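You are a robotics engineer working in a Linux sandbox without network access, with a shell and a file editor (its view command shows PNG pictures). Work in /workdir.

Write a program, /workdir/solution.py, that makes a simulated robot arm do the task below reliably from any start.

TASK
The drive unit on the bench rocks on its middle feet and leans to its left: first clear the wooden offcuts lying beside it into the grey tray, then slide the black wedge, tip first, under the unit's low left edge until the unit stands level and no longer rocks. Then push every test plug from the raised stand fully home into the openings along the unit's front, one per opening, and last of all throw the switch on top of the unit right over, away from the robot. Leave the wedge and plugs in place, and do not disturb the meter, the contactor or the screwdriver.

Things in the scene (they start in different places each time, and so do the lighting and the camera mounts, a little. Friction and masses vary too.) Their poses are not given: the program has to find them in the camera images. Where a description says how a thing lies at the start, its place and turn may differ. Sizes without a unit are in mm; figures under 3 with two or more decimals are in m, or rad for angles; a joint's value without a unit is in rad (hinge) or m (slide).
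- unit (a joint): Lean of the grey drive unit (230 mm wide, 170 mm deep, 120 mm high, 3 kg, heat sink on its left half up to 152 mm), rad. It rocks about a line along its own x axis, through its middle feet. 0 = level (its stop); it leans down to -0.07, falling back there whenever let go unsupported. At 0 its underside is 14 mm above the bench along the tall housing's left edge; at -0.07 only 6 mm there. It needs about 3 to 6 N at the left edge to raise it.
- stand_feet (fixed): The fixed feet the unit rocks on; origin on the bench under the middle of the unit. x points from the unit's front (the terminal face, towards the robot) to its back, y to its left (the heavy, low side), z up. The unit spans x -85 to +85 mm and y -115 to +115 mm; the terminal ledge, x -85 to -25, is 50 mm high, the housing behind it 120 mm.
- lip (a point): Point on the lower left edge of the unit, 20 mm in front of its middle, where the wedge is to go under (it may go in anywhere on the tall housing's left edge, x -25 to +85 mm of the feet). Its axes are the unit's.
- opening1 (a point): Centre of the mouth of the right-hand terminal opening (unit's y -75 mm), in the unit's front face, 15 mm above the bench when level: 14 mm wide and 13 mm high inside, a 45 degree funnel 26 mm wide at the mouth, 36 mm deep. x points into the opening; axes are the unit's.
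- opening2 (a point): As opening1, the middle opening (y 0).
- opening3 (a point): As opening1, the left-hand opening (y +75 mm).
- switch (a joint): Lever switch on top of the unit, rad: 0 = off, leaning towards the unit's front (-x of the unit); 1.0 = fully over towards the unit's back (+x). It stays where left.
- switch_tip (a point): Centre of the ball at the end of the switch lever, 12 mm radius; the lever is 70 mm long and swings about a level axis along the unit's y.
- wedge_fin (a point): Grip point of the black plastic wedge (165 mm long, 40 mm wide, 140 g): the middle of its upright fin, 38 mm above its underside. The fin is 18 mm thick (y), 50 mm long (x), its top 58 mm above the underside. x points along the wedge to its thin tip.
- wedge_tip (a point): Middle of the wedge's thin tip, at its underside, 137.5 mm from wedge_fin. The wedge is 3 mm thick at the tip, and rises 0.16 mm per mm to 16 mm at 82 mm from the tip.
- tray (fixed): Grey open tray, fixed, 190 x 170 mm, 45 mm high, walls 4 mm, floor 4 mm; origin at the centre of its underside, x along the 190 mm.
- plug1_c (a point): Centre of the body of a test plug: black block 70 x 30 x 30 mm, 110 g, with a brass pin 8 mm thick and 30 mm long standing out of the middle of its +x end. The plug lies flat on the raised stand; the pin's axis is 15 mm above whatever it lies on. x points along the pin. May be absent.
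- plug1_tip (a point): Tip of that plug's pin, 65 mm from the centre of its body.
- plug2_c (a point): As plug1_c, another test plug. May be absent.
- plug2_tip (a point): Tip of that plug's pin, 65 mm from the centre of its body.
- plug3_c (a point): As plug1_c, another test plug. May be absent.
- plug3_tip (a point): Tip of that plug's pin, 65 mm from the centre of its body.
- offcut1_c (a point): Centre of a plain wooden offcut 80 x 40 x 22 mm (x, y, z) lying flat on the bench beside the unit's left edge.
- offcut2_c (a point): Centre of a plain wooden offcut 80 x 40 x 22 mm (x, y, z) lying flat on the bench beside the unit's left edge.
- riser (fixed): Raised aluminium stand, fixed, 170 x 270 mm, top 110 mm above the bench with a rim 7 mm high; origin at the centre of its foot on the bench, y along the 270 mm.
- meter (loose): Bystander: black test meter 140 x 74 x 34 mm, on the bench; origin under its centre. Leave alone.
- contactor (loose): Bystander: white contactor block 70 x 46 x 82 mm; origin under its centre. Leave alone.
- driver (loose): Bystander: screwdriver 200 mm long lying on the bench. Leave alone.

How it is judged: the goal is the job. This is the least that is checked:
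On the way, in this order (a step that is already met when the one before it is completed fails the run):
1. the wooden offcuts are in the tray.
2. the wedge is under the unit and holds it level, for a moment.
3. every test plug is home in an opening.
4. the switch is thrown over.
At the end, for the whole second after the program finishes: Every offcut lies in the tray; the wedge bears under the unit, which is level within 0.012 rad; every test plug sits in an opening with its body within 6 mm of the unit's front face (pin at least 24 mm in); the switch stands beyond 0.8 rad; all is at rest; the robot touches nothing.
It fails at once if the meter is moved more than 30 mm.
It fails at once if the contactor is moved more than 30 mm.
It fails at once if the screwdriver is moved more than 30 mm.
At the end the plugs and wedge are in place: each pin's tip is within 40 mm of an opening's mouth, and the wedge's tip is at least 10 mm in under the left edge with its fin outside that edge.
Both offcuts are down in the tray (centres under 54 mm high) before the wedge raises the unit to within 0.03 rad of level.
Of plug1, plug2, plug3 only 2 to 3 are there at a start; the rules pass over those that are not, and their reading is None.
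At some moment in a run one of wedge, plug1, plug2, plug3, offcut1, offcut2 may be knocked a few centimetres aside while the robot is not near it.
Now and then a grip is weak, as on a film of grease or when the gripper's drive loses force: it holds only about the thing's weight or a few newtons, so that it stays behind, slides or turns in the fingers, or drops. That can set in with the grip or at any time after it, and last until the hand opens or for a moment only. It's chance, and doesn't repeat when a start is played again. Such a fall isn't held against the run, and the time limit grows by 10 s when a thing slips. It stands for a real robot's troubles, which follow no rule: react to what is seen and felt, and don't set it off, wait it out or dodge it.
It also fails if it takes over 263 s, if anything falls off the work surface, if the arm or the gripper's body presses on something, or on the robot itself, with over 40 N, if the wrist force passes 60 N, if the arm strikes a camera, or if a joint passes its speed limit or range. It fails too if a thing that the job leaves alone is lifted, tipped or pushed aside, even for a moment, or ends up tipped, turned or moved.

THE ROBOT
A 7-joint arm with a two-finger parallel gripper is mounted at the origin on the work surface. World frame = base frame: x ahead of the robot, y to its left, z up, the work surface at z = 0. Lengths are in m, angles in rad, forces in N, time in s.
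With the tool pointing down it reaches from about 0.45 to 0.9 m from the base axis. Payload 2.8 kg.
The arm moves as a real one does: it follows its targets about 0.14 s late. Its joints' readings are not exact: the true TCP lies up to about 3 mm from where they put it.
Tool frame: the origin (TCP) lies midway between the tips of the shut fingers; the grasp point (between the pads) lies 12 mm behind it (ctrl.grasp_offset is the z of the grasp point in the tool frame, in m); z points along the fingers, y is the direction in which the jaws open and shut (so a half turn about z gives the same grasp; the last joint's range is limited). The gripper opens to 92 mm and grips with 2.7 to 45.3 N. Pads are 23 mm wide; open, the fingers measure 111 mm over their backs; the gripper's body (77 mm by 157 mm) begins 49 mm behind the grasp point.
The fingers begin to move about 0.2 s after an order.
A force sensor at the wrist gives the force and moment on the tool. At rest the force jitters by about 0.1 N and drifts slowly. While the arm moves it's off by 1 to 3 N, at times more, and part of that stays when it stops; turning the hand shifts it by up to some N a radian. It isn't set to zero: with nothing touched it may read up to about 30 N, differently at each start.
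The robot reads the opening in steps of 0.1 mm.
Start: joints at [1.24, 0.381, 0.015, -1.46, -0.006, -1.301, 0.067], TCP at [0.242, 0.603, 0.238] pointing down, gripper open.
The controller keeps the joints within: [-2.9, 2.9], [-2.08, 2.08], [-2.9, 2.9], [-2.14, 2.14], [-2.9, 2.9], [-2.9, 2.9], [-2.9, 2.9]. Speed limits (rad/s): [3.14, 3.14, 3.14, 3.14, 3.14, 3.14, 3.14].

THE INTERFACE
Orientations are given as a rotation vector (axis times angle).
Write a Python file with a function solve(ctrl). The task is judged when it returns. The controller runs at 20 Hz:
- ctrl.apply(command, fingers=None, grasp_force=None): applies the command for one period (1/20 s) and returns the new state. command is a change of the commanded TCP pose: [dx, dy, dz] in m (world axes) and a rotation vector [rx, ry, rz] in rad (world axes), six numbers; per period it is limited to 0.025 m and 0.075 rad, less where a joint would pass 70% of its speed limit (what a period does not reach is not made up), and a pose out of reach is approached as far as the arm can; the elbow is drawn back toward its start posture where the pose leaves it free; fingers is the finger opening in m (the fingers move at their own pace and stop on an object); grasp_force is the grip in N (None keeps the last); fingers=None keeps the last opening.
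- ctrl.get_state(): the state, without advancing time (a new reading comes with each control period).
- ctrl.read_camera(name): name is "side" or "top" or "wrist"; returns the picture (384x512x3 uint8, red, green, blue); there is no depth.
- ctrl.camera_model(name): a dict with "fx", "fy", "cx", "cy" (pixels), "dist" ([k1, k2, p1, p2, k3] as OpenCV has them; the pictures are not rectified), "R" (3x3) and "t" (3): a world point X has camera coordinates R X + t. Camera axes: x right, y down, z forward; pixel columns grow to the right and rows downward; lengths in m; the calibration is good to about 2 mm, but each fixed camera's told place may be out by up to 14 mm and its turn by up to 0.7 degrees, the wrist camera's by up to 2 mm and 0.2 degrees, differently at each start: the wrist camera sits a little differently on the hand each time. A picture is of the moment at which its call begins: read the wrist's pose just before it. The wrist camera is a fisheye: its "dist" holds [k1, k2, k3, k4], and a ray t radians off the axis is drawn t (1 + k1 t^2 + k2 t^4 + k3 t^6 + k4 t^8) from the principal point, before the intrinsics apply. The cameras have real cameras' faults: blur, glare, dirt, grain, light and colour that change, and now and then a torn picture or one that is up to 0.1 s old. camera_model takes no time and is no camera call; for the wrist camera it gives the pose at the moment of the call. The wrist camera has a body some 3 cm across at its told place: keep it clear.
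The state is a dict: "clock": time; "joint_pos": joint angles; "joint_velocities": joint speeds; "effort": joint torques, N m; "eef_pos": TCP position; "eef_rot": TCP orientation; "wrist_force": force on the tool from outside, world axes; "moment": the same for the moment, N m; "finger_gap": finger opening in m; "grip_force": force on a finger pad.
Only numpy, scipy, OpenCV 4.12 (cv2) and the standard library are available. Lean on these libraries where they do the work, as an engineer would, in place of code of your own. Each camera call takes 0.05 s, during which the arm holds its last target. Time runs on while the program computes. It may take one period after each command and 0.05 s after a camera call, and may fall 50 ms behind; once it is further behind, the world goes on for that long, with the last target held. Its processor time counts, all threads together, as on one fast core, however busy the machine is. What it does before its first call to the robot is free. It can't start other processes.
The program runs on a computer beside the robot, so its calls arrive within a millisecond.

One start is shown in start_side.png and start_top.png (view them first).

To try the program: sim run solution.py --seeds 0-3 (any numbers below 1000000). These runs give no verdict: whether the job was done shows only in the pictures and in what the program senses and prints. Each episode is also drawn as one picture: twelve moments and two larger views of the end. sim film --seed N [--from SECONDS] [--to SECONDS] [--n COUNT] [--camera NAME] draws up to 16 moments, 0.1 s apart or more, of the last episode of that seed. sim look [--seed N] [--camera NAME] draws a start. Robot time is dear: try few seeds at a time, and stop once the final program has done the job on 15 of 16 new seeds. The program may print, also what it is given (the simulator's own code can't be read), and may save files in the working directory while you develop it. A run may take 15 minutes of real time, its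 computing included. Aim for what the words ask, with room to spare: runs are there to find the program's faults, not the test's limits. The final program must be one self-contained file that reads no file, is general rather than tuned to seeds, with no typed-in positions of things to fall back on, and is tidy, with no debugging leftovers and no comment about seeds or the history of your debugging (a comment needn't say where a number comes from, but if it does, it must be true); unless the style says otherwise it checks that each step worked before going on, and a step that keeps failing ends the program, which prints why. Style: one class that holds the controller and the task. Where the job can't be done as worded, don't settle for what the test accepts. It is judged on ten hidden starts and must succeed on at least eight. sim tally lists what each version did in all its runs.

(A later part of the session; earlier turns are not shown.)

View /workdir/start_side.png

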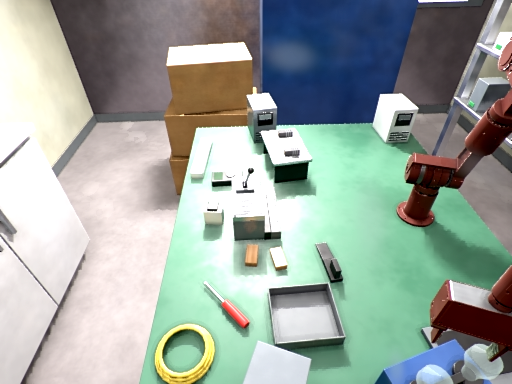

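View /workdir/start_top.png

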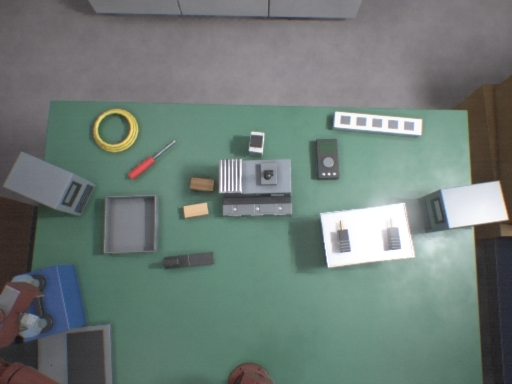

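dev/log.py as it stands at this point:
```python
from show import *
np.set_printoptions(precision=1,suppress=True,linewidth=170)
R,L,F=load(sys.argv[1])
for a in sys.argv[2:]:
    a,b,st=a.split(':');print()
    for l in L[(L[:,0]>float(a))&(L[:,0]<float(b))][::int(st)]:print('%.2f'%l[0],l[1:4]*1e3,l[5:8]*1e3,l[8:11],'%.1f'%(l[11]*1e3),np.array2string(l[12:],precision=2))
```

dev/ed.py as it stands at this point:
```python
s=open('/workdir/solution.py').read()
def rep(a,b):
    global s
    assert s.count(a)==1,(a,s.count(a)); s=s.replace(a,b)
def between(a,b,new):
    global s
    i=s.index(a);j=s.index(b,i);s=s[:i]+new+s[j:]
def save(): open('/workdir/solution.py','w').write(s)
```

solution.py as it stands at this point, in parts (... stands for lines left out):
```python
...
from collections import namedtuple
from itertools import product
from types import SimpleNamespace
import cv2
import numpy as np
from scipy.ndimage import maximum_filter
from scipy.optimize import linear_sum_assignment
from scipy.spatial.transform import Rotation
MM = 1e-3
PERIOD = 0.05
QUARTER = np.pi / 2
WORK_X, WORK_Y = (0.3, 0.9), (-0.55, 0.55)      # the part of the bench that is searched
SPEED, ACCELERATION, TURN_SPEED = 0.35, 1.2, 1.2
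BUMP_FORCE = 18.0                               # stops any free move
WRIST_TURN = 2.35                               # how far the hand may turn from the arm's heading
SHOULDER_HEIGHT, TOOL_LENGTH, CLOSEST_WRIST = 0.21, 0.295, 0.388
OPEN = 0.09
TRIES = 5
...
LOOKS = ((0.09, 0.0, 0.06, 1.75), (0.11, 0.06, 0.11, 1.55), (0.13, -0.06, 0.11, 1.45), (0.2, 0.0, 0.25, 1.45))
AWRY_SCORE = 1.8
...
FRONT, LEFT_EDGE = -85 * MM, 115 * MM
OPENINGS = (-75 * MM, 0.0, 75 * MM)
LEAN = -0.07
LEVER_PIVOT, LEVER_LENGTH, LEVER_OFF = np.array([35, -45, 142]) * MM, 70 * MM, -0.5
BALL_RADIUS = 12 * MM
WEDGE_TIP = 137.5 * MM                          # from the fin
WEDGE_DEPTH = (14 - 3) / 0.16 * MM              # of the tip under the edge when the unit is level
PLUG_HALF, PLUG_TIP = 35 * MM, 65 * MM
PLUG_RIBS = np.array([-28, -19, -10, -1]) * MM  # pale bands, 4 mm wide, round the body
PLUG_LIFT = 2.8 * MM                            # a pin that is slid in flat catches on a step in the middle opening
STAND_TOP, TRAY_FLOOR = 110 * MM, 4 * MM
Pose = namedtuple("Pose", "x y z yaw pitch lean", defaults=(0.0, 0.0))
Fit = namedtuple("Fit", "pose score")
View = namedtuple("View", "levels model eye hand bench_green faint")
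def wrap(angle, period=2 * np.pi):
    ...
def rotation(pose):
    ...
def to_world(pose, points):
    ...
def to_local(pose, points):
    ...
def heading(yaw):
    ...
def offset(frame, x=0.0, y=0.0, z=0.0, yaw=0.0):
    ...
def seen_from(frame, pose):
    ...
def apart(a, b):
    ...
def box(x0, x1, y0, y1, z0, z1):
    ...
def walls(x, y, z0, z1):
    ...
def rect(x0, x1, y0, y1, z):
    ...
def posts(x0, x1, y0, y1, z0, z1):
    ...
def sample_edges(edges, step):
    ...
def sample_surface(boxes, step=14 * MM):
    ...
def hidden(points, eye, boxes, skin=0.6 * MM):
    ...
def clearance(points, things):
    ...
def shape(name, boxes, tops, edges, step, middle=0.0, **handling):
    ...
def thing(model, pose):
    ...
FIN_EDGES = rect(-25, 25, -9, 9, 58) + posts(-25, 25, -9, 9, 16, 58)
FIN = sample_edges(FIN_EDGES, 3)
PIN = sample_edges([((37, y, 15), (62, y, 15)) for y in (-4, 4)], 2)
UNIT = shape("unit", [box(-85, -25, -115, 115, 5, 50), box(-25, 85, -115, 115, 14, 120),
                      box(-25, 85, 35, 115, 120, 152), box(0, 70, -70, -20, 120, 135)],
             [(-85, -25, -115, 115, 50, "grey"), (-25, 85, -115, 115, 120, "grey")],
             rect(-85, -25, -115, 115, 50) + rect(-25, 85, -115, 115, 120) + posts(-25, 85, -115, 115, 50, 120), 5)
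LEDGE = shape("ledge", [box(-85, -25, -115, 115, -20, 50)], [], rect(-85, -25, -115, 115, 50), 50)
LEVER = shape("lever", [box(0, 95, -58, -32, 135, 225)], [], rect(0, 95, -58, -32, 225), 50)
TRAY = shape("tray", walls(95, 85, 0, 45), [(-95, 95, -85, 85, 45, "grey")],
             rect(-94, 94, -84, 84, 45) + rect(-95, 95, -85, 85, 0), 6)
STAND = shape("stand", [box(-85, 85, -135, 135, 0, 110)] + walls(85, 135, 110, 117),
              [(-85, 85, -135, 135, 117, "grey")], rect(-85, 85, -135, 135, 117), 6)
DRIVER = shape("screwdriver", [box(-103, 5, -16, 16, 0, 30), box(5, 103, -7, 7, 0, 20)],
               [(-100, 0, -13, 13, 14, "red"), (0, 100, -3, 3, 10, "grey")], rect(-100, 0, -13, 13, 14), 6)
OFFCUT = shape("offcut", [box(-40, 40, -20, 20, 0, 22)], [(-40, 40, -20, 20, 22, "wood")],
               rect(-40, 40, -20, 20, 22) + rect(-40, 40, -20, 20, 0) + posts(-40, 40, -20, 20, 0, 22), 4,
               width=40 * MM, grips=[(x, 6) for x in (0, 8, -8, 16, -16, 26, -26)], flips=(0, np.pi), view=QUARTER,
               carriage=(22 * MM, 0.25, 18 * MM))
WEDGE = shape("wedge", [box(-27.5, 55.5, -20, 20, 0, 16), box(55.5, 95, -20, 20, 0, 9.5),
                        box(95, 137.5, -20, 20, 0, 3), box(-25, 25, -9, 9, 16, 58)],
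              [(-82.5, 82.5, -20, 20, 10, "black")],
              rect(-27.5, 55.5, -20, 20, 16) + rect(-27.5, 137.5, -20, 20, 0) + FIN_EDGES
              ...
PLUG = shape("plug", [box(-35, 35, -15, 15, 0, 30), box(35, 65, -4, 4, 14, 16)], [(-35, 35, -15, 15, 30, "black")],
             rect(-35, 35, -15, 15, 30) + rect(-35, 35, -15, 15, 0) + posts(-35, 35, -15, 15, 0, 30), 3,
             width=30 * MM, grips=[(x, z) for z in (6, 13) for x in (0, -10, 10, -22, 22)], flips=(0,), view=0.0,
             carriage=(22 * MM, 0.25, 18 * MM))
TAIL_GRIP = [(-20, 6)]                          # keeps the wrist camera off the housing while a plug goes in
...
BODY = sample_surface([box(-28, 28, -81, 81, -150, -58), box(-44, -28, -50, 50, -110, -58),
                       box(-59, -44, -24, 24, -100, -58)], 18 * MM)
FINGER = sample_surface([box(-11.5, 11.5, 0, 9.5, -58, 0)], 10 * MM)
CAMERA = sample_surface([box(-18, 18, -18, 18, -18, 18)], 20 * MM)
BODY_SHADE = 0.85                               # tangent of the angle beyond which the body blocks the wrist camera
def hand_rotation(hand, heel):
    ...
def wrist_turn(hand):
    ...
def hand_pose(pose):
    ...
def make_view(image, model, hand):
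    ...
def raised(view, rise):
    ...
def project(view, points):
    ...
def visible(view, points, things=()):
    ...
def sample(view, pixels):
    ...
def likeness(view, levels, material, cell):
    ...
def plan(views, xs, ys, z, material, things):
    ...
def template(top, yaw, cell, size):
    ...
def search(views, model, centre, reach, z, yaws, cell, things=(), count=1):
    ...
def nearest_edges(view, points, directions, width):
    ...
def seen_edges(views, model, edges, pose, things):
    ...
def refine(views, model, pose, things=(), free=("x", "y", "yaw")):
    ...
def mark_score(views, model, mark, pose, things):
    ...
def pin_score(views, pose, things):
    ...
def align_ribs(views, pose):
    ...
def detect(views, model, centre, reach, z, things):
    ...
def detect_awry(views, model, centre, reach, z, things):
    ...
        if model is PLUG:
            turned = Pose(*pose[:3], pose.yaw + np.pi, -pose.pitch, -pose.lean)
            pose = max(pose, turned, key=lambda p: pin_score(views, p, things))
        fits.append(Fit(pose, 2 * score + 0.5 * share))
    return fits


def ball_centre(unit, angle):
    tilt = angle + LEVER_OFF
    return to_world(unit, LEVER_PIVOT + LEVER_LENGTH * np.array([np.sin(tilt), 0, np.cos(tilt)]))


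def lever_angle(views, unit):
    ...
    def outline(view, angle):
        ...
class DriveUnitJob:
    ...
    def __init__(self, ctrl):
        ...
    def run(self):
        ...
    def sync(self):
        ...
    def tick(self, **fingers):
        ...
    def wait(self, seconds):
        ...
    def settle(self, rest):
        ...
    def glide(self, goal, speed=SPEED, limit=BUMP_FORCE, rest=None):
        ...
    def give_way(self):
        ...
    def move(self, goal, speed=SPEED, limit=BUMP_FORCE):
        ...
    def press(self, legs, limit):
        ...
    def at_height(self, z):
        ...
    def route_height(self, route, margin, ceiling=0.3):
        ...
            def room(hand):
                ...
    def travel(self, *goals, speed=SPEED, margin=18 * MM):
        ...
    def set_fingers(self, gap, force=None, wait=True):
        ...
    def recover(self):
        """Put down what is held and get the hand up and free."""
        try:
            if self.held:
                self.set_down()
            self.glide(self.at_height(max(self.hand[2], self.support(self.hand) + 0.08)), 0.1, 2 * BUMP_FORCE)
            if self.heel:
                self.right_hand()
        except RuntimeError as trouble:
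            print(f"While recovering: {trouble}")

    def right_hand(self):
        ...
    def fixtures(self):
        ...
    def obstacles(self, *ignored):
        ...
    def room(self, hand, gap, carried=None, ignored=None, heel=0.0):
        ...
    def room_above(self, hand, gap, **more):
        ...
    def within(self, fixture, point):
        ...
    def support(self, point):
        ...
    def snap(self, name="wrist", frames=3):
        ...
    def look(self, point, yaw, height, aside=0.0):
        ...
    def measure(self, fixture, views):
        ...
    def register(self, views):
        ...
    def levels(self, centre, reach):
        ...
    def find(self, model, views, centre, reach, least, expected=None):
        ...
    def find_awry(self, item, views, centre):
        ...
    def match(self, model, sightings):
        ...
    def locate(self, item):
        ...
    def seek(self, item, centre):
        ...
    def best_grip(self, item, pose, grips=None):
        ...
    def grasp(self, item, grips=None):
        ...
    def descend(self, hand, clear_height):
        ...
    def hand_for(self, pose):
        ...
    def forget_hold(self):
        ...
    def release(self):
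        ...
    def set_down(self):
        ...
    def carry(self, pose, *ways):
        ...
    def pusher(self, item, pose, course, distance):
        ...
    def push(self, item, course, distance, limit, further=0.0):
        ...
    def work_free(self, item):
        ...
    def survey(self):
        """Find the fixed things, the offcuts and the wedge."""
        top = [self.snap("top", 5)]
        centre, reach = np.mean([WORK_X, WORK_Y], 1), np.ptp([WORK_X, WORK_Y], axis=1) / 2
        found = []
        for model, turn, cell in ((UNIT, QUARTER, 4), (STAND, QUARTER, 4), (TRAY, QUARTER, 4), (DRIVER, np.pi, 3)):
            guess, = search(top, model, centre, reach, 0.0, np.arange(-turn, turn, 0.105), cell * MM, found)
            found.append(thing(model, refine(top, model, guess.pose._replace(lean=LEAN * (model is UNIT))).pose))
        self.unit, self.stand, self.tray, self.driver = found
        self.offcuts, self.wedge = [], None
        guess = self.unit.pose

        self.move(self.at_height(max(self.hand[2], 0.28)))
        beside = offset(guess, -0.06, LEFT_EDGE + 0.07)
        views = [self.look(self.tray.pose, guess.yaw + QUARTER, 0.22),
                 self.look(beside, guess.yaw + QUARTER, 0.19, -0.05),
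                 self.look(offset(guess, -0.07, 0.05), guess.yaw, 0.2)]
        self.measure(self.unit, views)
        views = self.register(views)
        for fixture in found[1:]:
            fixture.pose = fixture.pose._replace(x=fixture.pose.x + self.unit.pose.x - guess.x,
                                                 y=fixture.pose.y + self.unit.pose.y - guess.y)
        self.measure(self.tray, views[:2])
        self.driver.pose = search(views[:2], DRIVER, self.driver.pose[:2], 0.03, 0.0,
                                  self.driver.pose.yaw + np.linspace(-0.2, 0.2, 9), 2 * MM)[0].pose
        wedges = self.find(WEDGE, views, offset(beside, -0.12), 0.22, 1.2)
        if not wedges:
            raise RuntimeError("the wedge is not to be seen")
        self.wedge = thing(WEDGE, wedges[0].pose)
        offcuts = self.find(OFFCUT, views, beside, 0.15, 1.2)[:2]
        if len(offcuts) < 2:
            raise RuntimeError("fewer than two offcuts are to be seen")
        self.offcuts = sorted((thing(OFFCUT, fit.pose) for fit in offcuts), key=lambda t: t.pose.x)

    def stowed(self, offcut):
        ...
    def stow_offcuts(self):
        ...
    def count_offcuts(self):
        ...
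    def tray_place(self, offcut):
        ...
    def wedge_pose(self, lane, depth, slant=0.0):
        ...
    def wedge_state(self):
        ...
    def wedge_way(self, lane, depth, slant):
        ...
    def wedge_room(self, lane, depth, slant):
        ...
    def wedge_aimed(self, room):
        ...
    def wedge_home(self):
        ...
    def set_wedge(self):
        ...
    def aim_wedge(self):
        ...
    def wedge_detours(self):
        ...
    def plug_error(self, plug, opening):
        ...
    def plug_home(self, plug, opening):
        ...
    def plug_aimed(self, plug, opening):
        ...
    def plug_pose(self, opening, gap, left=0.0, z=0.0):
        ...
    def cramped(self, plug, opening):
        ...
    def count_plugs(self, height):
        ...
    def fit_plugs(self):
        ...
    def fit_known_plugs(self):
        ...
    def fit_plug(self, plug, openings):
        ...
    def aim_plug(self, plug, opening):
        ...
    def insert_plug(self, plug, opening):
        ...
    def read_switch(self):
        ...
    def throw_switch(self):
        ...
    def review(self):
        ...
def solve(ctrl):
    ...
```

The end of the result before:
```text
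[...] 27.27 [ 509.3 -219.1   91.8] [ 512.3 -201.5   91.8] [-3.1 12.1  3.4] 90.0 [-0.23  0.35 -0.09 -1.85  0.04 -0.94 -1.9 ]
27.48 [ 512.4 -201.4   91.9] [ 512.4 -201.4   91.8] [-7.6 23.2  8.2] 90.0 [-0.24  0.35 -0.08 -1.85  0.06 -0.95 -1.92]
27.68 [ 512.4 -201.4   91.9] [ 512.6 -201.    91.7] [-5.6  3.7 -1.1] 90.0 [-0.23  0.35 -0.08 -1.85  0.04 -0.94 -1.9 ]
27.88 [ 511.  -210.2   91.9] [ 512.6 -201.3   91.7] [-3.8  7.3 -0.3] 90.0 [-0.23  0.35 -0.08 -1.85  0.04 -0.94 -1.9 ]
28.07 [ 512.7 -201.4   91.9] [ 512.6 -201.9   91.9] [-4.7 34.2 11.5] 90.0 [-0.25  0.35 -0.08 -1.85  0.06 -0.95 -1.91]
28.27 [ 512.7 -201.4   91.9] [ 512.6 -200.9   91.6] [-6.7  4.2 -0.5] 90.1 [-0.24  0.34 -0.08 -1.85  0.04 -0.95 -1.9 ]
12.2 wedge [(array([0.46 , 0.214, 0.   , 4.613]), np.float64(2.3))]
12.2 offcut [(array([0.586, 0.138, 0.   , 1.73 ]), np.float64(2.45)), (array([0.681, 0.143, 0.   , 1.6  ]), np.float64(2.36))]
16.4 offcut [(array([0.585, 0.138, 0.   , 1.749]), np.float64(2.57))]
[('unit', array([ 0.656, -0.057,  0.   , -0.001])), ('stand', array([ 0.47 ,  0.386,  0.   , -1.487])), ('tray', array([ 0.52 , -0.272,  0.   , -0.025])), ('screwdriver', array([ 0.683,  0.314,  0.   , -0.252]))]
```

```bash
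cd /workdir && cat dev/show.py | head -40; ls data | head -80; cat > dev/surv.py <<'E'
import sys,glob,pickle,time; sys.path.insert(0,'/workdir')
from solution import *
def tops():
    seen=set()
    for f in sorted(glob.glob('/workdir/data/*.pkl')):
        try:
            d=pickle.load(open(f,'rb')); R=d[0]; im,m,h=R[0]
            assert h is None
        except Exception: continue
        k=tuple(np.round(m['t'],4))
        if k in seen: continue
        seen.add(k); yield f,make_view(im.astype(float),m,None),im
if __name__=='__main__':
  for f,v,im in tops():
    if '69006' in f: cv2.imwrite('/workdir/m.png',cv2.resize(im[...,::-1],None,fx=2,fy=2))
    top=[v];centre,reach=np.mean([WORK_X,WORK_Y],1),np.ptp([WORK_X,WORK_Y],axis=1)/2
    found=[];print(f[-11:])
    for model,turn,cell in ((UNIT,QUARTER,4),(STAND,QUARTER,4),(TRAY,QUARTER,4),(DRIVER,np.pi,3)):
        gs=search(top,model,centre,reach,0.0,np.arange(-turn,turn,0.105),cell*MM,found[:1],4)
        fs=[refine(top,model,g.pose._replace(lean=LEAN*(model is UNIT))) for g in gs]
        print('  ',model.name[:5].ljust(5),' | '.join('%5.2f %5.2f %5.2f s%.2f r%.2f'%(*r.pose[:2],r.pose.yaw,g.score,r.score) for g,r in zip(gs,fs)))
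        found.append(thing(model,fs[0].pose))
E
python3 dev/surv.py
```

View /workdir/m.png

```text
import sys,pickle;sys.path.insert(0,'/workdir')
from solution import *
SH={s.name:s for s in(UNIT,TRAY,STAND,DRIVER,OFFCUT,WEDGE,PLUG)}
def load(k): return pickle.load(open(f'/workdir/data/r{k}.pkl','rb'))
def pic(raw,items,centre,half=80,k=3,sag=0):
    v=raised(make_view(*raw),sag);c=project(v,np.array([centre[:3]]))[0];o=np.clip(c-half,0,[512-2*half,384-2*half]).astype(int)
    im=cv2.resize(raw[0][o[1]:o[1]+2*half,o[0]:o[0]+2*half,::-1],None,fx=k,fy=k,interpolation=cv2.INTER_CUBIC)
    for sh,p,col in items:
        p=Pose(*p);pts=to_world(p,np.vstack([sh.edges[0]]+([PIN[0]] if sh is PLUG else [])));pts=pts[visible(v,pts,[thing(sh,p)])]
        for u in project(v,pts):cv2.circle(im,tuple(int(a) for a in (u-o+.5)*k),1,col,-1)
    return im
def sheet(ims,n=4):
    while len(ims)%n:ims.append(ims[0]*0)
    cv2.imwrite('/workdir/m.png',np.vstack([np.hstack(ims[i:i+n]) for i in range(0,len(ims),n)]))
if __name__=='__main__':
    R,L,F=load(sys.argv[1]);a,b=map(float,sys.argv[2:4]);ims=[]
    for t,nm,vi,c,reach,least,fx,res,sag in F:
        if a<=t<=b:
            im=pic(R[vi[-1]],[(SH[n],p,(255,0,0)) for n,p in fx]+[(SH[nm],p,(0,0,255)) for p,s in res],c,sag=sag)
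            cv2.putText(im,'%.1f %s'%(t,nm),(5,20),0,.6,(255,0,255),2);ims.append(im)
    sheet(ims[:16])
a0.pkl
b0.pkl
hand.pkl
r11703.pkl
r14130.pkl
r17337.pkl
r19751.pkl
r21832.pkl
r41634.pkl
r44811.pkl
r50684.pkl
r54626.pkl
r6157.pkl
r67339.pkl
r69006.pkl
r77095.pkl
r78292.pkl
r78296.pkl
r89303.pkl
r9464.pkl
r96496.pkl
r98366.pkl
r99090.pkl
rface.pkl
s11366.pkl
s13891.pkl
s17269.pkl
s19267.pkl
s24635.pkl
s27460.pkl
s46909.pkl
s51293.pkl
s53950.pkl
s5683.pkl
s67680.pkl
s75587.pkl
s77196.pkl
s78724.pkl
s82656.pkl
s89239.pkl
s90477.pkl
s9713.pkl
s98720.pkl
s99672.pkl
/r11703.pkl
   unit   0.64  0.03 -0.06 s1.16 r0.79 |  0.38  0.42 -1.58 s0.72 r0.67 |  0.55 -0.33  0.12 s0.69 r0.60 |  0.55 -0.29  0.11 s0.67 r0.65
   stand  0.55 -0.31  0.13 s1.56 r0.88 |  0.35  0.41 -1.58 s0.96 r0.60 |  0.41  0.41 -1.59 s0.92 r0.56 |  0.56 -0.38  0.13 s0.91 r0.55
   tray   0.40  0.44 -0.02 s1.55 r0.85 |  0.55 -0.26  0.12 s1.31 r0.68 |  0.57 -0.38  0.12 s1.23 r0.49 |  0.55 -0.28 -1.45 s1.22 r0.60
   screw  0.68  0.32 -0.20 s1.34 r0.00 |  0.86 -0.38 -1.57 s0.78 r0.00 |  0.86 -0.43 -1.57 s0.78 r0.00 |  0.85 -0.48 -1.57 s0.77 r0.00
/r14130.pkl
   unit   0.64 -0.04 -0.10 s1.36 r0.84 |  0.49 -0.34  0.14 s0.83 r0.53 |  0.50 -0.36  0.12 s0.79 r0.40 |  0.50 -0.40  0.10 s0.78 r0.52
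   stand  0.50 -0.35  0.12 s1.64 r0.96 |  0.55  0.33 -1.45 s0.94 r0.53 |  0.47  0.32 -1.43 s0.93 r0.50 |  0.51 -0.43  0.12 s0.84 r0.67
   tray   0.51  0.35  0.12 s1.54 r0.75 |  0.50 -0.42 -1.46 s1.26 r0.51 |  0.49 -0.33 -1.44 s1.24 r0.52 |  0.52  0.34 -1.46 s1.22 r0.74
   screw  0.72  0.31 -1.04 s1.25 r0.00 |  0.85 -0.37 -1.67 s0.78 r0.00 |  0.85 -0.38 -1.67 s0.77 r0.00 |  0.85 -0.43 -1.67 s0.77 r0.00
/r17337.pkl
   unit   0.63  0.04 -0.10 s1.34 r0.79 |  0.50 -0.31  0.19 s0.74 r0.52 |  0.41  0.37  1.43 s0.69 r0.38 |  0.38  0.37  1.43 s0.68 r0.55
   stand  0.50 -0.32  0.18 s1.31 r0.82 |  0.50 -0.29  0.18 s1.00 r0.64 |  0.45  0.37  1.45 s0.90 r0.58 |  0.36  0.38  1.45 s0.89 r0.56
   tray   0.40  0.40 -0.13 s1.57 r0.93 |  0.39  0.39  1.44 s1.27 r0.69 |  0.41  0.43 -0.13 s1.22 r0.67 |  0.40  0.40 -1.60 s1.15 r0.57
   screw  0.70  0.39 -0.73 s1.42 r0.00 |  0.85 -0.46  1.48 s0.76 r0.00 |  0.86 -0.39  1.48 s0.76 r0.00 |  0.85 -0.44  1.48 s0.75 r0.00
/r19751.pkl
   unit   0.56 -0.08  0.01 s1.35 r0.77 |  0.47 -0.39 -0.25 s0.70 r0.50 |  0.46 -0.43 -0.27 s0.70 r0.52 |  0.40  0.35 -1.50 s0.68 r0.47
   stand  0.47 -0.40 -0.24 s1.51 r0.84 |  0.42  0.34 -1.46 s0.90 r0.39 |  0.48 -0.34 -0.27 s0.88 r0.56 |  0.45  0.35 -1.45 s0.88 r0.38
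   tray   0.41  0.36  0.05 s1.58 r0.86 |  0.40  0.35 -1.52 s1.27 r0.67 |  0.48 -0.39  1.33 s1.25 r0.63 |  0.46 -0.48  1.31 s1.22 r0.53
   screw  0.73  0.33 -0.83 s1.03 r0.00 |  0.40 -0.38 -1.88 s0.79 r0.00 |  0.86 -0.38 -1.57 s0.77 r0.00 |  0.38 -0.46  1.37 s0.77 r0.00
/r21832.pkl
   unit   0.57 -0.04 -0.13 s1.32 r0.82 |  0.50 -0.34  0.07 s0.87 r0.58 |  0.51 -0.38  0.06 s0.85 r0.53 |  0.51 -0.41  0.08 s0.78 r0.46
   stand  0.50 -0.35  0.06 s1.52 r0.84 |  0.51 -0.39  0.06 s1.08 r0.68 |  0.50 -0.29  0.06 s0.91 r0.61 |  0.51 -0.42  0.07 s0.90 r0.66
   tray   0.42  0.41 -0.24 s1.38 r0.88 |  0.51 -0.31  0.07 s1.18 r0.67 |  0.51 -0.42 -1.51 s1.18 r0.53 |  0.50 -0.32 -1.50 s1.17 r0.62
   screw  0.70  0.38 -0.62 s1.19 r0.00 |  0.87 -0.37 -1.67 s0.80 r0.00 |  0.86 -0.39 -1.67 s0.79 r0.00 |  0.85 -0.47 -1.57 s0.78 r0.00
/r41634.pkl
   unit   0.61 -0.06 -0.04 s1.07 r0.75 |  0.47 -0.40 -0.13 s0.72 r0.57 |  0.47 -0.36 -0.12 s0.72 r0.61 |  0.61 -0.03 -0.06 s0.69 r0.53
   stand  0.47 -0.37 -0.13 s1.57 r0.84 |  0.45  0.34  1.38 s0.92 r0.56 |  0.38  0.35  1.38 s0.89 r0.54 |  0.48 -0.30 -0.13 s0.88 r0.62
   tray   0.43  0.37 -0.19 s1.57 r0.90 |  0.47 -0.34  1.44 s1.35 r0.56 |  0.46 -0.42  1.44 s1.27 r0.56 |  0.40  0.37 -0.19 s1.21 r0.81
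   screw  0.71  0.34 -0.52 s1.32 r0.00 |  0.85 -0.49  1.37 s0.77 r0.00 |  0.85 -0.47  1.48 s0.76 r0.00 |  0.85 -0.46 -1.57 s0.75 r0.00
/r44811.pkl
   unit   0.58 -0.08  0.01 s1.28 r0.87 |  0.58 -0.12  0.02 s0.99 r0.67 |  0.50 -0.35 -0.11 s0.69 r0.54 |  0.48  0.43 -1.62 s0.63 r0.40
   stand  0.50 -0.36 -0.11 s1.33 r0.88 |  0.51 -0.32 -0.11 s0.97 r0.61 |  0.43  0.41  1.34 s0.93 r0.58 |  0.51  0.39  1.34 s0.84 r0.59
   tray   0.48  0.43 -0.23 s1.50 r0.87 |  0.48  0.43  1.36 s1.23 r0.57 |  0.52 -0.32 -0.12 s1.13 r0.51 |  0.51 -0.44 -0.11 s1.03 r0.46
   screw  0.70  0.31 -0.62 s1.37 r0.00 |  0.86 -0.38 -1.67 s0.82 r0.00 |  0.46  0.35  2.84 s0.78 r0.00 |  0.85 -0.41 -1.57 s0.78 r0.00
/r50684.pkl
   unit   0.60  0.02 -0.12 s1.34 r0.80 |  0.90 -0.44 -0.08 s0.73 r0.38 |  0.47 -0.38 -0.00 s0.72 r0.52 |  0.47 -0.33 -0.00 s0.71 r0.53
   stand  0.47 -0.35 -0.01 s1.45 r0.91 |  0.47 -0.39 -0.02 s0.96 r0.62 |  0.51  0.42 -1.44 s0.91 r0.57 |  0.42  0.41 -1.43 s0.86 r0.50
   tray   0.48  0.44  0.14 s1.51 r0.82 |  0.46  0.43 -1.44 s1.21 r0.61 |  0.49  0.44 -1.44 s1.17 r0.65 |  0.49 -0.32 -1.59 s1.12 r0.56
   screw  0.69  0.38 -0.62 s1.35 r0.00 |  0.84 -0.37 -1.67 s0.81 r0.00 |  0.61  0.43  2.53 s0.79 r0.00 |  0.84 -0.44 -1.67 s0.79 r0.00
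/r54626.pkl
   unit   0.58 -0.08 -0.04 s1.34 r0.87 |  0.91 -0.44 -0.09 s0.84 r0.39 |  0.45 -0.33 -0.17 s0.78 r0.54 |  0.45 -0.36 -0.19 s0.73 r0.43
   stand  0.45 -0.34 -0.18 s1.60 r0.94 |  0.35  0.38 -1.34 s0.89 r0.41 |  0.46 -0.28 -0.18 s0.83 r0.57 |  0.39  0.44  0.25 s0.74 r0.59
   tray   0.46 -0.31  1.41 s1.28 r0.61 |  0.45 -0.42 -0.18 s1.25 r0.49 |  0.40  0.40  0.24 s1.22 r0.81 |  0.44 -0.41  1.39 s1.22 r0.48
   screw  0.72  0.34 -0.41 s1.00 r0.00 |  0.84 -0.35 -1.67 s0.80 r0.00 |  0.83 -0.46 -1.57 s0.79 r0.00 |  0.84 -0.43 -1.67 s0.78 r0.00
a/r6157.pkl
   unit   0.65  0.03  0.10 s1.32 r0.85 |  0.90 -0.43 -0.11 s0.78 r0.43 |  0.47 -0.32 -0.10 s0.73 r0.57 |  0.47 -0.36 -0.11 s0.72 r0.49
   stand  0.47 -0.33 -0.11 s1.68 r0.90 |  0.48 -0.26 -0.11 s0.88 r0.53 |  0.46  0.37 -1.42 s0.84 r0.44 |  0.53  0.38 -1.35 s0.79 r0.43
   tray   0.50  0.39  0.14 s1.53 r0.81 |  0.48 -0.30  1.49 s1.38 r0.54 |  0.47 -0.39  1.45 s1.36 r0.56 |  0.49 -0.29 -0.10 s1.25 r0.56
   screw  0.73  0.37 -0.31 s0.95 r0.00 |  0.85 -0.35 -1.67 s0.76 r0.00 |  0.84 -0.44  1.48 s0.75 r0.00 |  0.85 -0.37 -1.67 s0.75 r0.00
/r67339.pkl
   unit   0.56 -0.07 -0.11 s1.22 r0.72 |  0.90 -0.45 -0.09 s0.71 r0.37 |  0.36  0.42  1.46 s0.66 r0.39 |  0.37  0.43 -1.67 s0.64 r0.43
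   stand  0.44 -0.35 -0.05 s1.01 r0.56 |  0.36  0.41  1.45 s0.95 r0.54 |  0.35  0.41 -1.60 s0.88 r0.44 |  0.42  0.40  1.45 s0.87 r0.50
   tray   0.39  0.44 -0.11 s1.49 r0.84 |  0.39  0.44  1.47 s1.37 r0.65 |  0.39  0.44 -1.67 s1.19 r0.65 |  0.37  0.44  1.47 s1.13 r0.48
   screw  0.67  0.32 -0.62 s1.33 r0.00 |  0.41  0.53  3.05 s0.72 r0.00 |  0.37  0.36  3.05 s0.70 r0.00 |  0.38  0.36  3.05 s0.69 r0.00
/r69006.pkl
   unit   0.63 -0.06 -0.00 s1.30 r0.77 |  0.41 -0.37 -0.03 s0.69 r0.47 |  0.46 -0.24 -1.62 s0.69 r0.42 |  0.41 -0.34 -0.03 s0.66 r0.47
   stand  0.45  0.38 -1.49 s0.89 r0.59 |  0.47 -0.35 -0.04 s0.87 r0.65 |  0.36  0.38 -1.49 s0.85 r0.54 |  0.43  0.38  1.46 s0.74 r0.33
   tray   0.40  0.41  0.08 s1.52 r0.88 |  0.39  0.42 -1.51 s1.24 r0.81 |  0.39  0.40  1.57 s1.08 r0.57 |  0.48 -0.31 -0.02 s0.77 r0.46
   screw  0.66  0.31 -0.20 s1.39 r0.00 |  0.40  0.49  0.11 s0.77 r0.00 |  0.55  0.32  3.05 s0.77 r0.00 |  0.40  0.33  0.01 s0.77 r0.00
/r77095.pkl
   unit   0.57  0.01 -0.04 s1.27 r0.82 |  0.38 -0.39  0.20 s0.62 r0.34 |  0.37 -0.35  0.15 s0.58 r0.38 |  0.58  0.05 -1.53 s0.57 r0.46
   stand  0.44 -0.36  0.15 s1.11 r0.70 |  0.45  0.41  1.42 s0.88 r0.54 |  0.54  0.39  1.43 s0.85 r0.59 |  0.43 -0.31  0.15 s0.82 r0.48
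   tray   0.50  0.43 -0.14 s1.46 r0.87 |  0.50  0.42  1.43 s1.22 r0.66 |  0.49  0.43  1.42 s1.17 r0.68 |  0.50  0.42 -1.64 s1.08 r0.56
   screw  0.72  0.29 -0.83 s1.40 r0.00 |  0.85 -0.40 -1.67 s0.81 r0.00 |  0.85 -0.46 -1.67 s0.77 r0.00 |  0.49  0.35  3.05 s0.75 r0.00
/r78292.pkl
   unit   0.61  0.01  0.06 s1.20 r0.81 |  0.59 -0.29  0.08 s0.76 r0.48 |  0.59 -0.33  0.05 s0.74 r0.42 |  0.48  0.40 -1.41 s0.58 r0.38
   stand  0.58 -0.30  0.05 s1.41 r0.83 |  0.58 -0.34  0.05 s0.95 r0.60 |  0.59 -0.38  0.08 s0.91 r0.55 |  0.58 -0.24  0.05 s0.81 r0.62
   tray   0.51  0.43  0.15 s1.24 r0.73 |  0.52  0.40  0.14 s1.17 r0.66 |  0.60 -0.38  0.04 s1.14 r0.53 |  0.59 -0.37 -1.52 s1.08 r0.41
   screw  0.73  0.31 -0.83 s0.94 r0.00 |  0.50  0.52  0.22 s0.78 r0.00 |  0.49  0.52 -3.14 s0.71 r0.00 |  0.87 -0.45 -1.67 s0.68 r0.00
/r78296.pkl
   unit   0.59 -0.04 -0.03 s1.35 r0.80 |  0.49 -0.40 -0.15 s0.69 r0.54 |  0.50 -0.36 -0.14 s0.68 r0.62 |  0.44  0.45  0.23 s0.59 r0.37
   stand  0.49 -0.37 -0.15 s1.39 r0.81 |  0.43  0.41 -1.33 s0.82 r0.49 |  0.50  0.42 -1.33 s0.80 r0.61 |  0.41  0.40 -1.31 s0.80 r0.47
   tray   0.45  0.44  0.25 s1.50 r0.82 |  0.51 -0.33 -0.14 s1.25 r0.69 |  0.48  0.45  0.25 s1.19 r0.70 |  0.47  0.44 -1.27 s1.13 r0.50
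   screw  0.73  0.30 -0.52 s1.38 r0.00 |  0.86 -0.38 -1.67 s0.82 r0.00 |  0.86 -0.40 -1.67 s0.79 r0.00 |  0.85 -0.45 -1.67 s0.78 r0.00
/r89303.pkl
   unit   0.64 -0.04 -0.06 s1.23 r0.80 |  0.63 -0.12 -0.07 s0.78 r0.59 |  0.54 -0.35  0.27 s0.72 r0.58 |  0.53 -0.31  0.25 s0.70 r0.61
   stand  0.53 -0.33  0.27 s1.48 r0.82 |  0.55 -0.40  0.27 s0.80 r0.59 |  0.51 -0.26  0.26 s0.79 r0.58 |  0.41  0.43 -1.60 s0.79 r0.53
   tray   0.55 -0.39 -1.30 s1.22 r0.58 |  0.52 -0.30 -1.30 s1.20 r0.46 |  0.56 -0.40  0.26 s1.16 r0.58 |  0.52 -0.28  0.29 s1.14 r0.62
   screw  0.71  0.39 -0.73 s1.12 r0.00 |  0.87 -0.36 -1.57 s0.78 r0.00 |  0.63  0.46  2.32 s0.75 r0.00 |  0.87 -0.47 -1.57 s0.75 r0.00
a/r9464.pkl
   unit   0.59  0.03 -0.07 s1.23 r0.83 |  0.47 -0.41 -0.01 s0.73 r0.43 |  0.59 -0.03 -0.05 s0.72 r0.51 |  0.47 -0.39  0.11 s0.71 r0.67
   stand  0.47 -0.39  0.11 s1.61 r0.85 |  0.48 -0.47  0.12 s0.95 r0.65 |  0.41  0.42 -1.41 s0.82 r0.42 |  0.44  0.47  0.22 s0.76 r0.53
   tray   0.46  0.44  0.22 s1.46 r0.79 |  0.47 -0.36 -1.44 s1.32 r0.69 |  0.48 -0.46 -1.44 s1.31 r0.53 |  0.48 -0.35  0.12 s1.18 r0.69
   screw  0.70  0.38 -0.62 s1.01 r0.00 |  0.40 -0.40 -1.57 s0.78 r0.00 |  0.85 -0.47  1.48 s0.78 r0.00 |  0.85 -0.37 -1.67 s0.78 r0.00
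/r96496.pkl
   unit   0.62  0.02  0.05 s1.27 r0.80 |  0.55 -0.43  0.10 s0.78 r0.45 |  0.55 -0.38  0.08 s0.75 r0.51 |  0.62  0.13 -0.03 s0.58 r0.59
   stand  0.55 -0.40  0.09 s1.58 r0.88 |  0.56 -0.47  0.09 s0.91 r0.66 |  0.54  0.36  1.37 s0.88 r0.46 |  0.47  0.38  1.38 s0.87 r0.42
   tray   0.51  0.39 -0.18 s1.47 r0.81 |  0.56 -0.36  0.09 s1.26 r0.66 |  0.57 -0.45 -1.45 s1.24 r0.47 |  0.52  0.38  1.38 s1.24 r0.70
   screw  0.72  0.30 -0.62 s1.25 r0.00 |  0.86 -0.39 -1.67 s0.81 r0.00 |  0.84 -0.49 -1.57 s0.79 r0.00 |  0.85 -0.46 -1.67 s0.78 r0.00
/r98366.pkl
   unit   0.65 -0.04 -0.11 s1.21 r0.80 |  0.64 -0.14 -0.05 s0.63 r0.57 |  0.51 -0.31  0.06 s0.63 r0.62 |  0.52 -0.36  0.07 s0.63 r0.55
   stand  0.51 -0.32  0.06 s1.40 r0.84 |  0.51 -0.27  0.04 s0.78 r0.57 |  0.48  0.43  0.05 s0.74 r0.42 |  0.47  0.43  0.09 s0.73 r0.38
   tray   0.50  0.39  0.08 s1.23 r0.77 |  0.50  0.36  0.08 s1.15 r0.69 |  0.51 -0.29 -1.51 s1.15 r0.62 |  0.53 -0.40  0.05 s1.11 r0.58
   screw  0.73  0.34 -0.52 s1.25 r0.00 |  0.86 -0.47 -1.57 s0.78 r0.00 |  0.87 -0.37 -1.57 s0.77 r0.00 |  0.87 -0.44 -1.57 s0.76 r0.00
/r99090.pkl
   unit   0.57 -0.02  0.06 s1.30 r0.79 |  0.50 -0.38 -0.02 s0.73 r0.57 |  0.50 -0.41 -0.05 s0.68 r0.54 |  0.39  0.38  1.40 s0.64 r0.42
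   stand  0.50 -0.39 -0.04 s1.42 r0.73 |  0.50 -0.36 -0.05 s1.03 r0.59 |  0.36  0.39  1.41 s0.91 r0.60 |  0.45  0.38  1.42 s0.88 r0.58
   tray   0.41  0.41 -0.16 s1.49 r0.90 |  0.51 -0.35 -0.04 s1.27 r0.70 |  0.41  0.41  1.38 s1.25 r0.52 |  0.41  0.43 -0.15 s1.24 r0.68
   screw  0.76  0.34 -0.73 s1.37 r0.00 |  0.86 -0.38 -1.67 s0.86 r0.00 |  0.86 -0.40 -1.67 s0.82 r0.00 |  0.85 -0.46 -1.67 s0.82 r0.00
```

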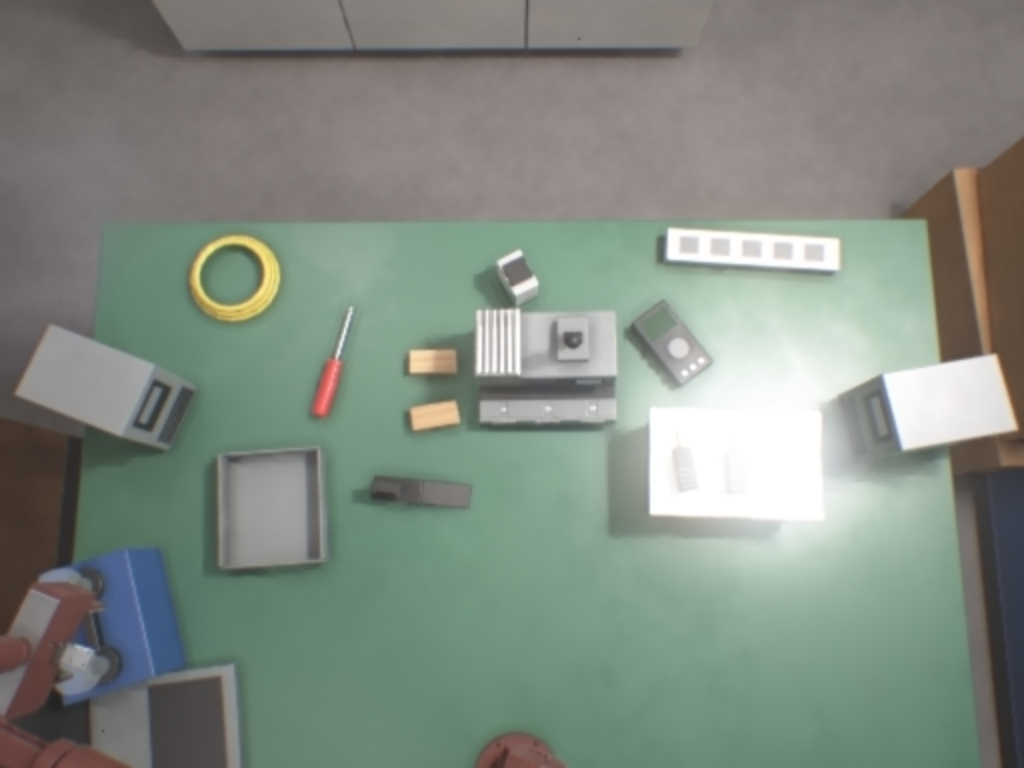

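```bash
cd /workdir && python3 - <<'E'
import pickle,numpy as np
R,L,F=pickle.load(open('data/r77095.pkl','rb'))
for f in F:
    if 70<f[0]<115: print(round(f[0],1),f[1],[(np.round(p[:4],3).tolist(),round(float(s),2)) for p,s in f[7]])
print([(n,np.round(p[:4],3)) for n,p in F[-1][6]])
E
python3 dev/log.py 77095 89:98:3 | cut -c1-85
```

```bash
cd /workdir/dev && python3 - <<'E'
from ed import *
rep('''def ball_centre(''','''def find_fixtures(top):
    """The unit, the stand, the tray and the screwdriver in the top camera's pictures."""
    centre, reach = np.mean([WORK_X, WORK_Y], 1), np.ptp([WORK_X, WORK_Y], axis=1) / 2

    def candidates(model, things, count, turn=QUARTER, cell=4 * MM):
        for guess in search(top, model, centre, reach, 0.0, np.arange(-turn, turn, 0.105), cell, things, count):
            pose, score = refine(top, model, guess.pose._replace(lean=LEAN * (model is UNIT)))
            yield Fit(pose, guess.score + score)

    def best(model, *args):
        return thing(model, max(candidates(model, *args), key=lambda fit: fit.score).pose)

    unit = best(UNIT, [], 3)
    # The stand and the tray look alike from above, so they are chosen as a pair.
    pairs = [(stand.score + best_tray.score, stand.pose, best_tray.pose) for stand, best_tray in ()]
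    return unit


def ball_centre(''')
between('''    unit = best(UNIT, [], 3)''','''def ball_centre(''','''    unit = best(UNIT, [], 3)
    # The stand and the tray look alike from above, so they are chosen as a pair.
    pairs = product(candidates(STAND, [unit], 8), candidates(TRAY, [unit], 30))
    stand, tray = max(pairs, key=lambda pair: (apart(pair[0].pose, pair[1].pose) > 0.2, pair[0].score + pair[1].score))
    found = [unit, thing(STAND, stand.pose), thing(TRAY, tray.pose)]
    return [*found, best(DRIVER, found, 1, np.pi, 3 * MM)]


''')
between('''        top = [self.snap("top", 5)]''','''        self.unit, self.stand, self.tray, self.driver = found''','''        found = find_fixtures([self.snap("top", 5)])
''')
rep('''            self.glide(self.at_height(max(self.hand[2], self.support(self.hand) + 0.08)), 0.1, 2 * BUMP_FORCE)
''','''            height = np.clip(self.hand[2] + 0.05, self.support(self.hand) + 0.08, 0.3)
            self.glide(self.at_height(height), 0.1, 2 * BUMP_FORCE)
''')
save()
E
cat > surv2.py <<'E'
from surv import *
for f,v,im in tops():
    t=time.process_time();found=find_fixtures([v]);t=time.process_time()-t
    out=f[-10:]+' %.1fs '%t+' | '.join('%5.2f %5.2f %5.2f'%(*x.pose[:2],x.pose.yaw) for x in found)
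    R,L,F=pickle.load(open(f,'rb'))
    views=[make_view(r[0].astype(float),*r[1:]) for r in R[1:4]]
    def m(fx,views,others):
        g,=search(views,fx.shape,fx.pose[:2],0.05,0.0,fx.pose.yaw+np.linspace(-.2,.2,9),3*MM,others)
        r=refine(views,fx.shape,g.pose._replace(lean=fx.pose.lean),others);return g.score+r.score,r.pose
    su,pu=m(found[0],views,[]);st,pt=m(found[2],views[:2],[thing(UNIT,pu)])
    out+='  wrist unit %.2f tray %.2f'%(su,st)
    P=[x for x in F if x[1]=='plug']
    if P:
        vs=[raised(make_view(R[i][0].astype(float),*R[i][1:]),P[0][8]) for i in P[0][2]]
        ss,ps=m(found[2-1],vs,[thing(UNIT,pu)]); out+=' stand %.2f d %.0f %.0f %.2f'%(ss,(ps.x-found[1].pose.x-pu.x+found[0].pose.x)*1e3,(ps.y-found[1].pose.y-pu.y+found[0].pose.y)*1e3,ps.yaw-found[1].pose.yaw)
    print(out)
E
python3 surv2.py; python3 - <<'E'
import pickle
d=pickle.load(open('/workdir/data/s9713.pkl','rb'));print(type(d), list(d)[:5] if isinstance(d,dict) else [type(x) for x in d])
E
```

```text
70.5 plug [([0.422, 0.11, 0.0, -0.035], 2.27)]
77.5 plug [([0.458, 0.109, 0.0, -0.038], 2.08)]
80.6 plug [([0.432, -0.333, 0.11, -0.024], 2.53)]
91.3 plug [([0.416, 0.036, 0.0, 6.239], 2.27)]
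98.4 plug [([0.417, 0.036, 0.0, -0.038], 2.14)]
101.4 wedge [([0.598, 0.218, 0.0, 4.69], 1.6)]
104.7 plug [([0.418, 0.036, 0.0, -0.037], 2.53)]
111.7 plug [([0.454, 0.035, 0.0, 6.246], 2.31)]
114.8 plug [([0.438, -0.414, 0.11, -0.006], 2.65)]
[('unit', array([ 0.576,  0.031,  0.   , -0.038])), ('stand', array([ 0.441, -0.333,  0.   ,  0.155])), ('tray', array([ 0.505,  0.451,  0.   , -0.147])), ('screwdriver', array([ 0.726,  0.311,  0.   , -0.832]))]

89.02 [418.   37.8   3. ] [418.5  37.6   5.2] [-2.1  1.8 -0.7] 29.9 [ 0.69  0.4  -0.5
89.17 [418.7  37.5   5.7] [418.3  37.6   4.5] [-1.8  2.1 -5.5] 29.9 [ 0.69  0.41 -0.5
89.32 [418.7  37.5   5.7] [417.2  37.2   4.7] [-1.9  2.2 -5.6] 29.9 [ 0.69  0.41 -0.5
89.47 [418.7  37.5   5.7] [417.9  37.2   5.1] [-1.9  2.  -4.4] 35.3 [ 0.69  0.41 -0.5
89.62 [418.7  37.5   8.7] [419.1  37.3   5.4] [-1.9  2.3 -4.7] 41.7 [ 0.69  0.41 -0.5
89.77 [418.7  37.5  26.7] [418.3  35.1  12.3] [-1.7  2.3 -4.8] 41.9 [ 0.7   0.39 -0.5
89.92 [418.7  37.5  44.7] [419.5  35.9  29.4] [-1.6  2.  -4.8] 42.1 [ 0.73  0.36 -0.6
90.07 [418.7  37.5  62.7] [419.4  36.8  47.6] [-1.5  2.5 -5. ] 42.1 [ 0.75  0.33 -0.6
90.22 [418.7  37.5  70. ] [419.5  37.6  64.5] [-2.3  2.5 -4.3] 42.1 [ 0.78  0.3  -0.6
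90.37 [418.7  37.5  85. ] [418.7  38.6  72.7] [-2.2  1.7 -5.3] 42.1 [ 0.79  0.28 -0.6
90.52 [415.7  37.6  90. ] [419.   37.6  86.1] [-2.2  2.1 -4. ] 69.9 [ 0.81  0.26 -0.6
90.67 [388.7  38.7  90. ] [413.3  36.6  91.2] [-0.5  1.7 -3.9] 89.0 [ 0.83  0.24 -0.6
90.82 [370.7  39.4  90. ] [387.9  37.6  91.4] [-4.4  2.  -3.5] 90.0 [ 1.    0.23 -0.8
90.97 [363.5  39.6  90. ] [368.   39.   88.4] [-2.8  2.2 -5. ] 90.0 [ 1.23  0.35 -1.0
91.12 [363.5  39.6  90. ] [364.7  40.7  90.8] [-2.   2.  -4.3] 90.0 [ 1.3   0.41 -1.1
91.27 [363.5  39.6  90. ] [364.3  40.3  91. ] [-1.8  2.1 -4.7] 90.0 [ 1.31  0.41 -1.2
91.73 [363.5  39.6  90. ] [363.9  39.4  90.2] [-1.7  2.2 -4.7] 90.0 [ 1.31  0.42 -1.2
91.88 [378.4  38.2  90. ] [365.5  37.6  89.4] [-3.1  2.1 -5.2] 84.4 [ 1.3   0.42 -1.1
92.03 [395.5  36.5  90. ] [380.2  36.3  89.6] [-1.6  2.1 -4.5] 55.5 [ 1.23  0.44 -1.1
92.18 [396.4  36.5  81. ] [394.6  33.   89.1] [-1.2  1.1 -3.7] 52.1 [ 1.18  0.45 -1.1
92.33 [396.4  36.5  50.1] [398.4  36.6  75.2] [-2.2  1.8 -2.8] 52.0 [ 1.14  0.48 -1.0
92.48 [396.4  36.5  38. ] [398.4  36.5  49.6] [-2.2  3.  -5.4] 52.0 [ 1.08  0.51 -1.0
92.63 [396.4  36.5  38. ] [397.9  35.3  39.9] [-1.9  1.6 -4.7] 52.0 [ 1.05  0.52 -1. 
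92.78 [396.4  36.5  38. ] [397.6  35.8  38.6] [-1.7  2.2 -4.4] 52.0 [ 1.05  0.53 -1. 
92.93 [396.4  36.5  32.7] [397.3  36.5  36.9] [-1.7  2.  -4.4] 52.0 [ 1.05  0.53 -0.9
93.08 [396.4  36.5  27.5] [396.9  37.6  32.1] [-2.   2.3 -4.4] 52.0 [ 1.04  0.54 -0.9
93.23 [396.4  36.5  22.2] [396.8  37.   26.8] [-2.2  2.1 -4.7] 52.0 [ 1.03  0.55 -0.9
93.38 [396.4  36.5  17. ] [396.9  36.4  21.6] [-1.8  2.  -4.3] 52.0 [ 1.02  0.56 -0.9
93.53 [396.4  36.5  11.7] [396.9  36.1  16.3] [-1.7  2.4 -4.5] 52.0 [ 1.01  0.57 -0.9
93.68 [396.4  36.5   6.5] [396.9  36.1  11. ] [-1.9  2.3 -4.4] 52.0 [ 1.    0.58 -0.9
93.83 [396.4  36.5   6. ] [396.8  35.8   6.9] [-2.   2.1 -4.4] 52.0 [ 1.    0.59 -0.9
93.98 [396.4  36.5   6. ] [397.   35.    6.2] [-2.   2.  -4.4] 52.0 [ 0.99  0.59 -0.9
94.13 [396.4  36.5   6. ] [397.1  34.8   6.2] [-1.9  2.2 -4.4] 52.0 [ 0.99  0.59 -0.9
94.28 [396.4  36.5   6. ] [396.6  35.3   6.1] [-2.2  0.9 -3.4] 30.0 [ 0.99  0.59 -0.9
94.43 [396.4  36.5   6. ] [396.7  35.5   6.1] [-2.2  1.2 -3.2] 30.0 [ 0.99  0.59 -0.9
94.58 [396.8  38.8   8.9] [397.2  36.8   6.1] [-2.   1.4 -4.4] 30.0 [ 1.    0.59 -0.9
94.73 [399.8  38.7   8.9] [395.8  38.8   6.8] [-2.   1.8 -4.6] 30.0 [ 1.01  0.59 -0.9
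94.88 [404.3  38.6   8.9] [399.1  40.3   8.8] [-2.2  1.9 -5. ] 30.0 [ 1.    0.59 -0.9
95.03 [408.8  38.4   8.9] [404.9  39.4   9.6] [-2.2  2.7 -4.8] 30.0 [ 0.99  0.59 -0.9
95.18 [413.3  38.2   8.9] [409.7  38.5   9.4] [-1.9  2.6 -4.7] 30.0 [ 0.98  0.6  -0.9
95.33 [417.8  38.    8.9] [414.3  37.8   9.2] [-1.8  2.8 -4.8] 30.0 [ 0.97  0.6  -0.9
95.48 [422.3  37.9   8.9] [418.9  37.5   9.1] [-2.   2.6 -4.2] 30.0 [ 0.96  0.61 -0.9
95.63 [426.8  37.7   8.9] [423.5  37.3   9.1] [-1.8  2.3 -4.4] 30.0 [ 0.95  0.62 -0.9
95.78 [431.3  37.5   8.9] [428.   37.1   9. ] [-2.   2.6 -4.5] 30.0 [ 0.94  0.62 -0.9
95.93 [433.5  37.4   8.9] [431.9  37.    9. ] [-1.9  2.6 -4.5] 30.0 [ 0.93  0.63 -0.9
96.08 [435.8  37.4   8.9] [434.3  36.9   9. ] [-2.2  2.1 -4.4] 30.0 [ 0.93  0.63 -0.9
96.23 [438.   37.3   8.9] [436.6  36.8   9. ] [-2.   1.7 -4.4] 30.0 [ 0.92  0.63 -0.9
96.38 [440.3  37.2   8.9] [438.9  36.7   9. ] [-1.9  2.1 -4.7] 30.0 [ 0.92  0.63 -0.9
96.53 [442.5  37.1   8.9] [441.2  36.6   9. ] [-2.1  2.3 -4.7] 30.0 [ 0.92  0.64 -0.9
96.68 [443.   37.1   8.9] [443.1  36.6   9. ] [-2.2  2.4 -4.6] 30.0 [ 0.91  0.64 -0.9
96.83 [443.   37.1   8.9] [443.5  36.5   9. ] [-2.1  2.1 -4.6] 30.0 [ 0.91  0.64 -0.9
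96.98 [443.   37.1   8.9] [443.5  36.5   9. ] [-2.1  2.1 -4.6] 30.0 [ 0.91  0.64 -0.9
97.13 [443.   37.1   8.9] [443.7  36.6   9.1] [-1.9  2.1 -4.7] 41.2 [ 0.91  0.64 -0.9
97.28 [443.   37.1  26.9] [443.   36.3  10.7] [-2.   2.5 -5.6] 41.9 [ 0.91  0.64 -0.9
97.43 [443.   37.1  60.1] [443.4  36.   32.9] [-1.9  1.4 -4.5] 42.1 [ 0.95  0.61 -0.9
97.58 [443.   37.1  70. ] [445.2  37.7  59.9] [-1.6  1.3 -3.5] 42.1 [ 1.    0.58 -1. 
97.73 [443.   37.1  86. ] [443.4  37.5  71.6] [-1.3  2.7 -5.4] 42.1 [ 1.02  0.57 -1.0
97.88 [434.   37.4  90. ] [443.5  35.9  85.9] [-1.4  1.5 -3.9] 69.9 [ 1.04  0.55 -1.0
```

```text
r11703.pkl 5.2s  0.64  0.03 -0.06 |  0.55 -0.31  0.13 |  0.40  0.44 -0.02 |  0.68  0.32 -0.20  wrist unit 1.66 tray 1.84 stand 2.28 d -2 3 -0.00
r14130.pkl 5.1s  0.64 -0.04 -0.10 |  0.50 -0.35  0.12 |  0.51  0.35  0.12 |  0.72  0.31 -1.04  wrist unit 1.90 tray 2.34 stand 2.43 d 2 0 0.01
r17337.pkl 5.0s  0.63  0.04 -0.10 |  0.50 -0.32  0.18 |  0.40  0.40 -0.13 |  0.70  0.39 -0.73  wrist unit 1.82 tray 2.37 stand 2.38 d 3 -1 0.01
r19751.pkl 5.1s  0.56 -0.08  0.01 |  0.47 -0.40 -0.24 |  0.41  0.36  0.05 |  0.73  0.33 -0.83  wrist unit 2.01 tray 2.41 stand 2.52 d 2 1 -0.00
<class 'tuple'> [<class 'list'>, <class 'list'>]
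Traceback (most recent call last):
  File "/workdir/dev/surv2.py", line 14, in <module>
    vs=[raised(make_view(R[i][0].astype(float),*R[i][1:]),P[0][8]) for i in P[0][2]]
                                                          ~~~~^^^
IndexError: tuple index out of range
```

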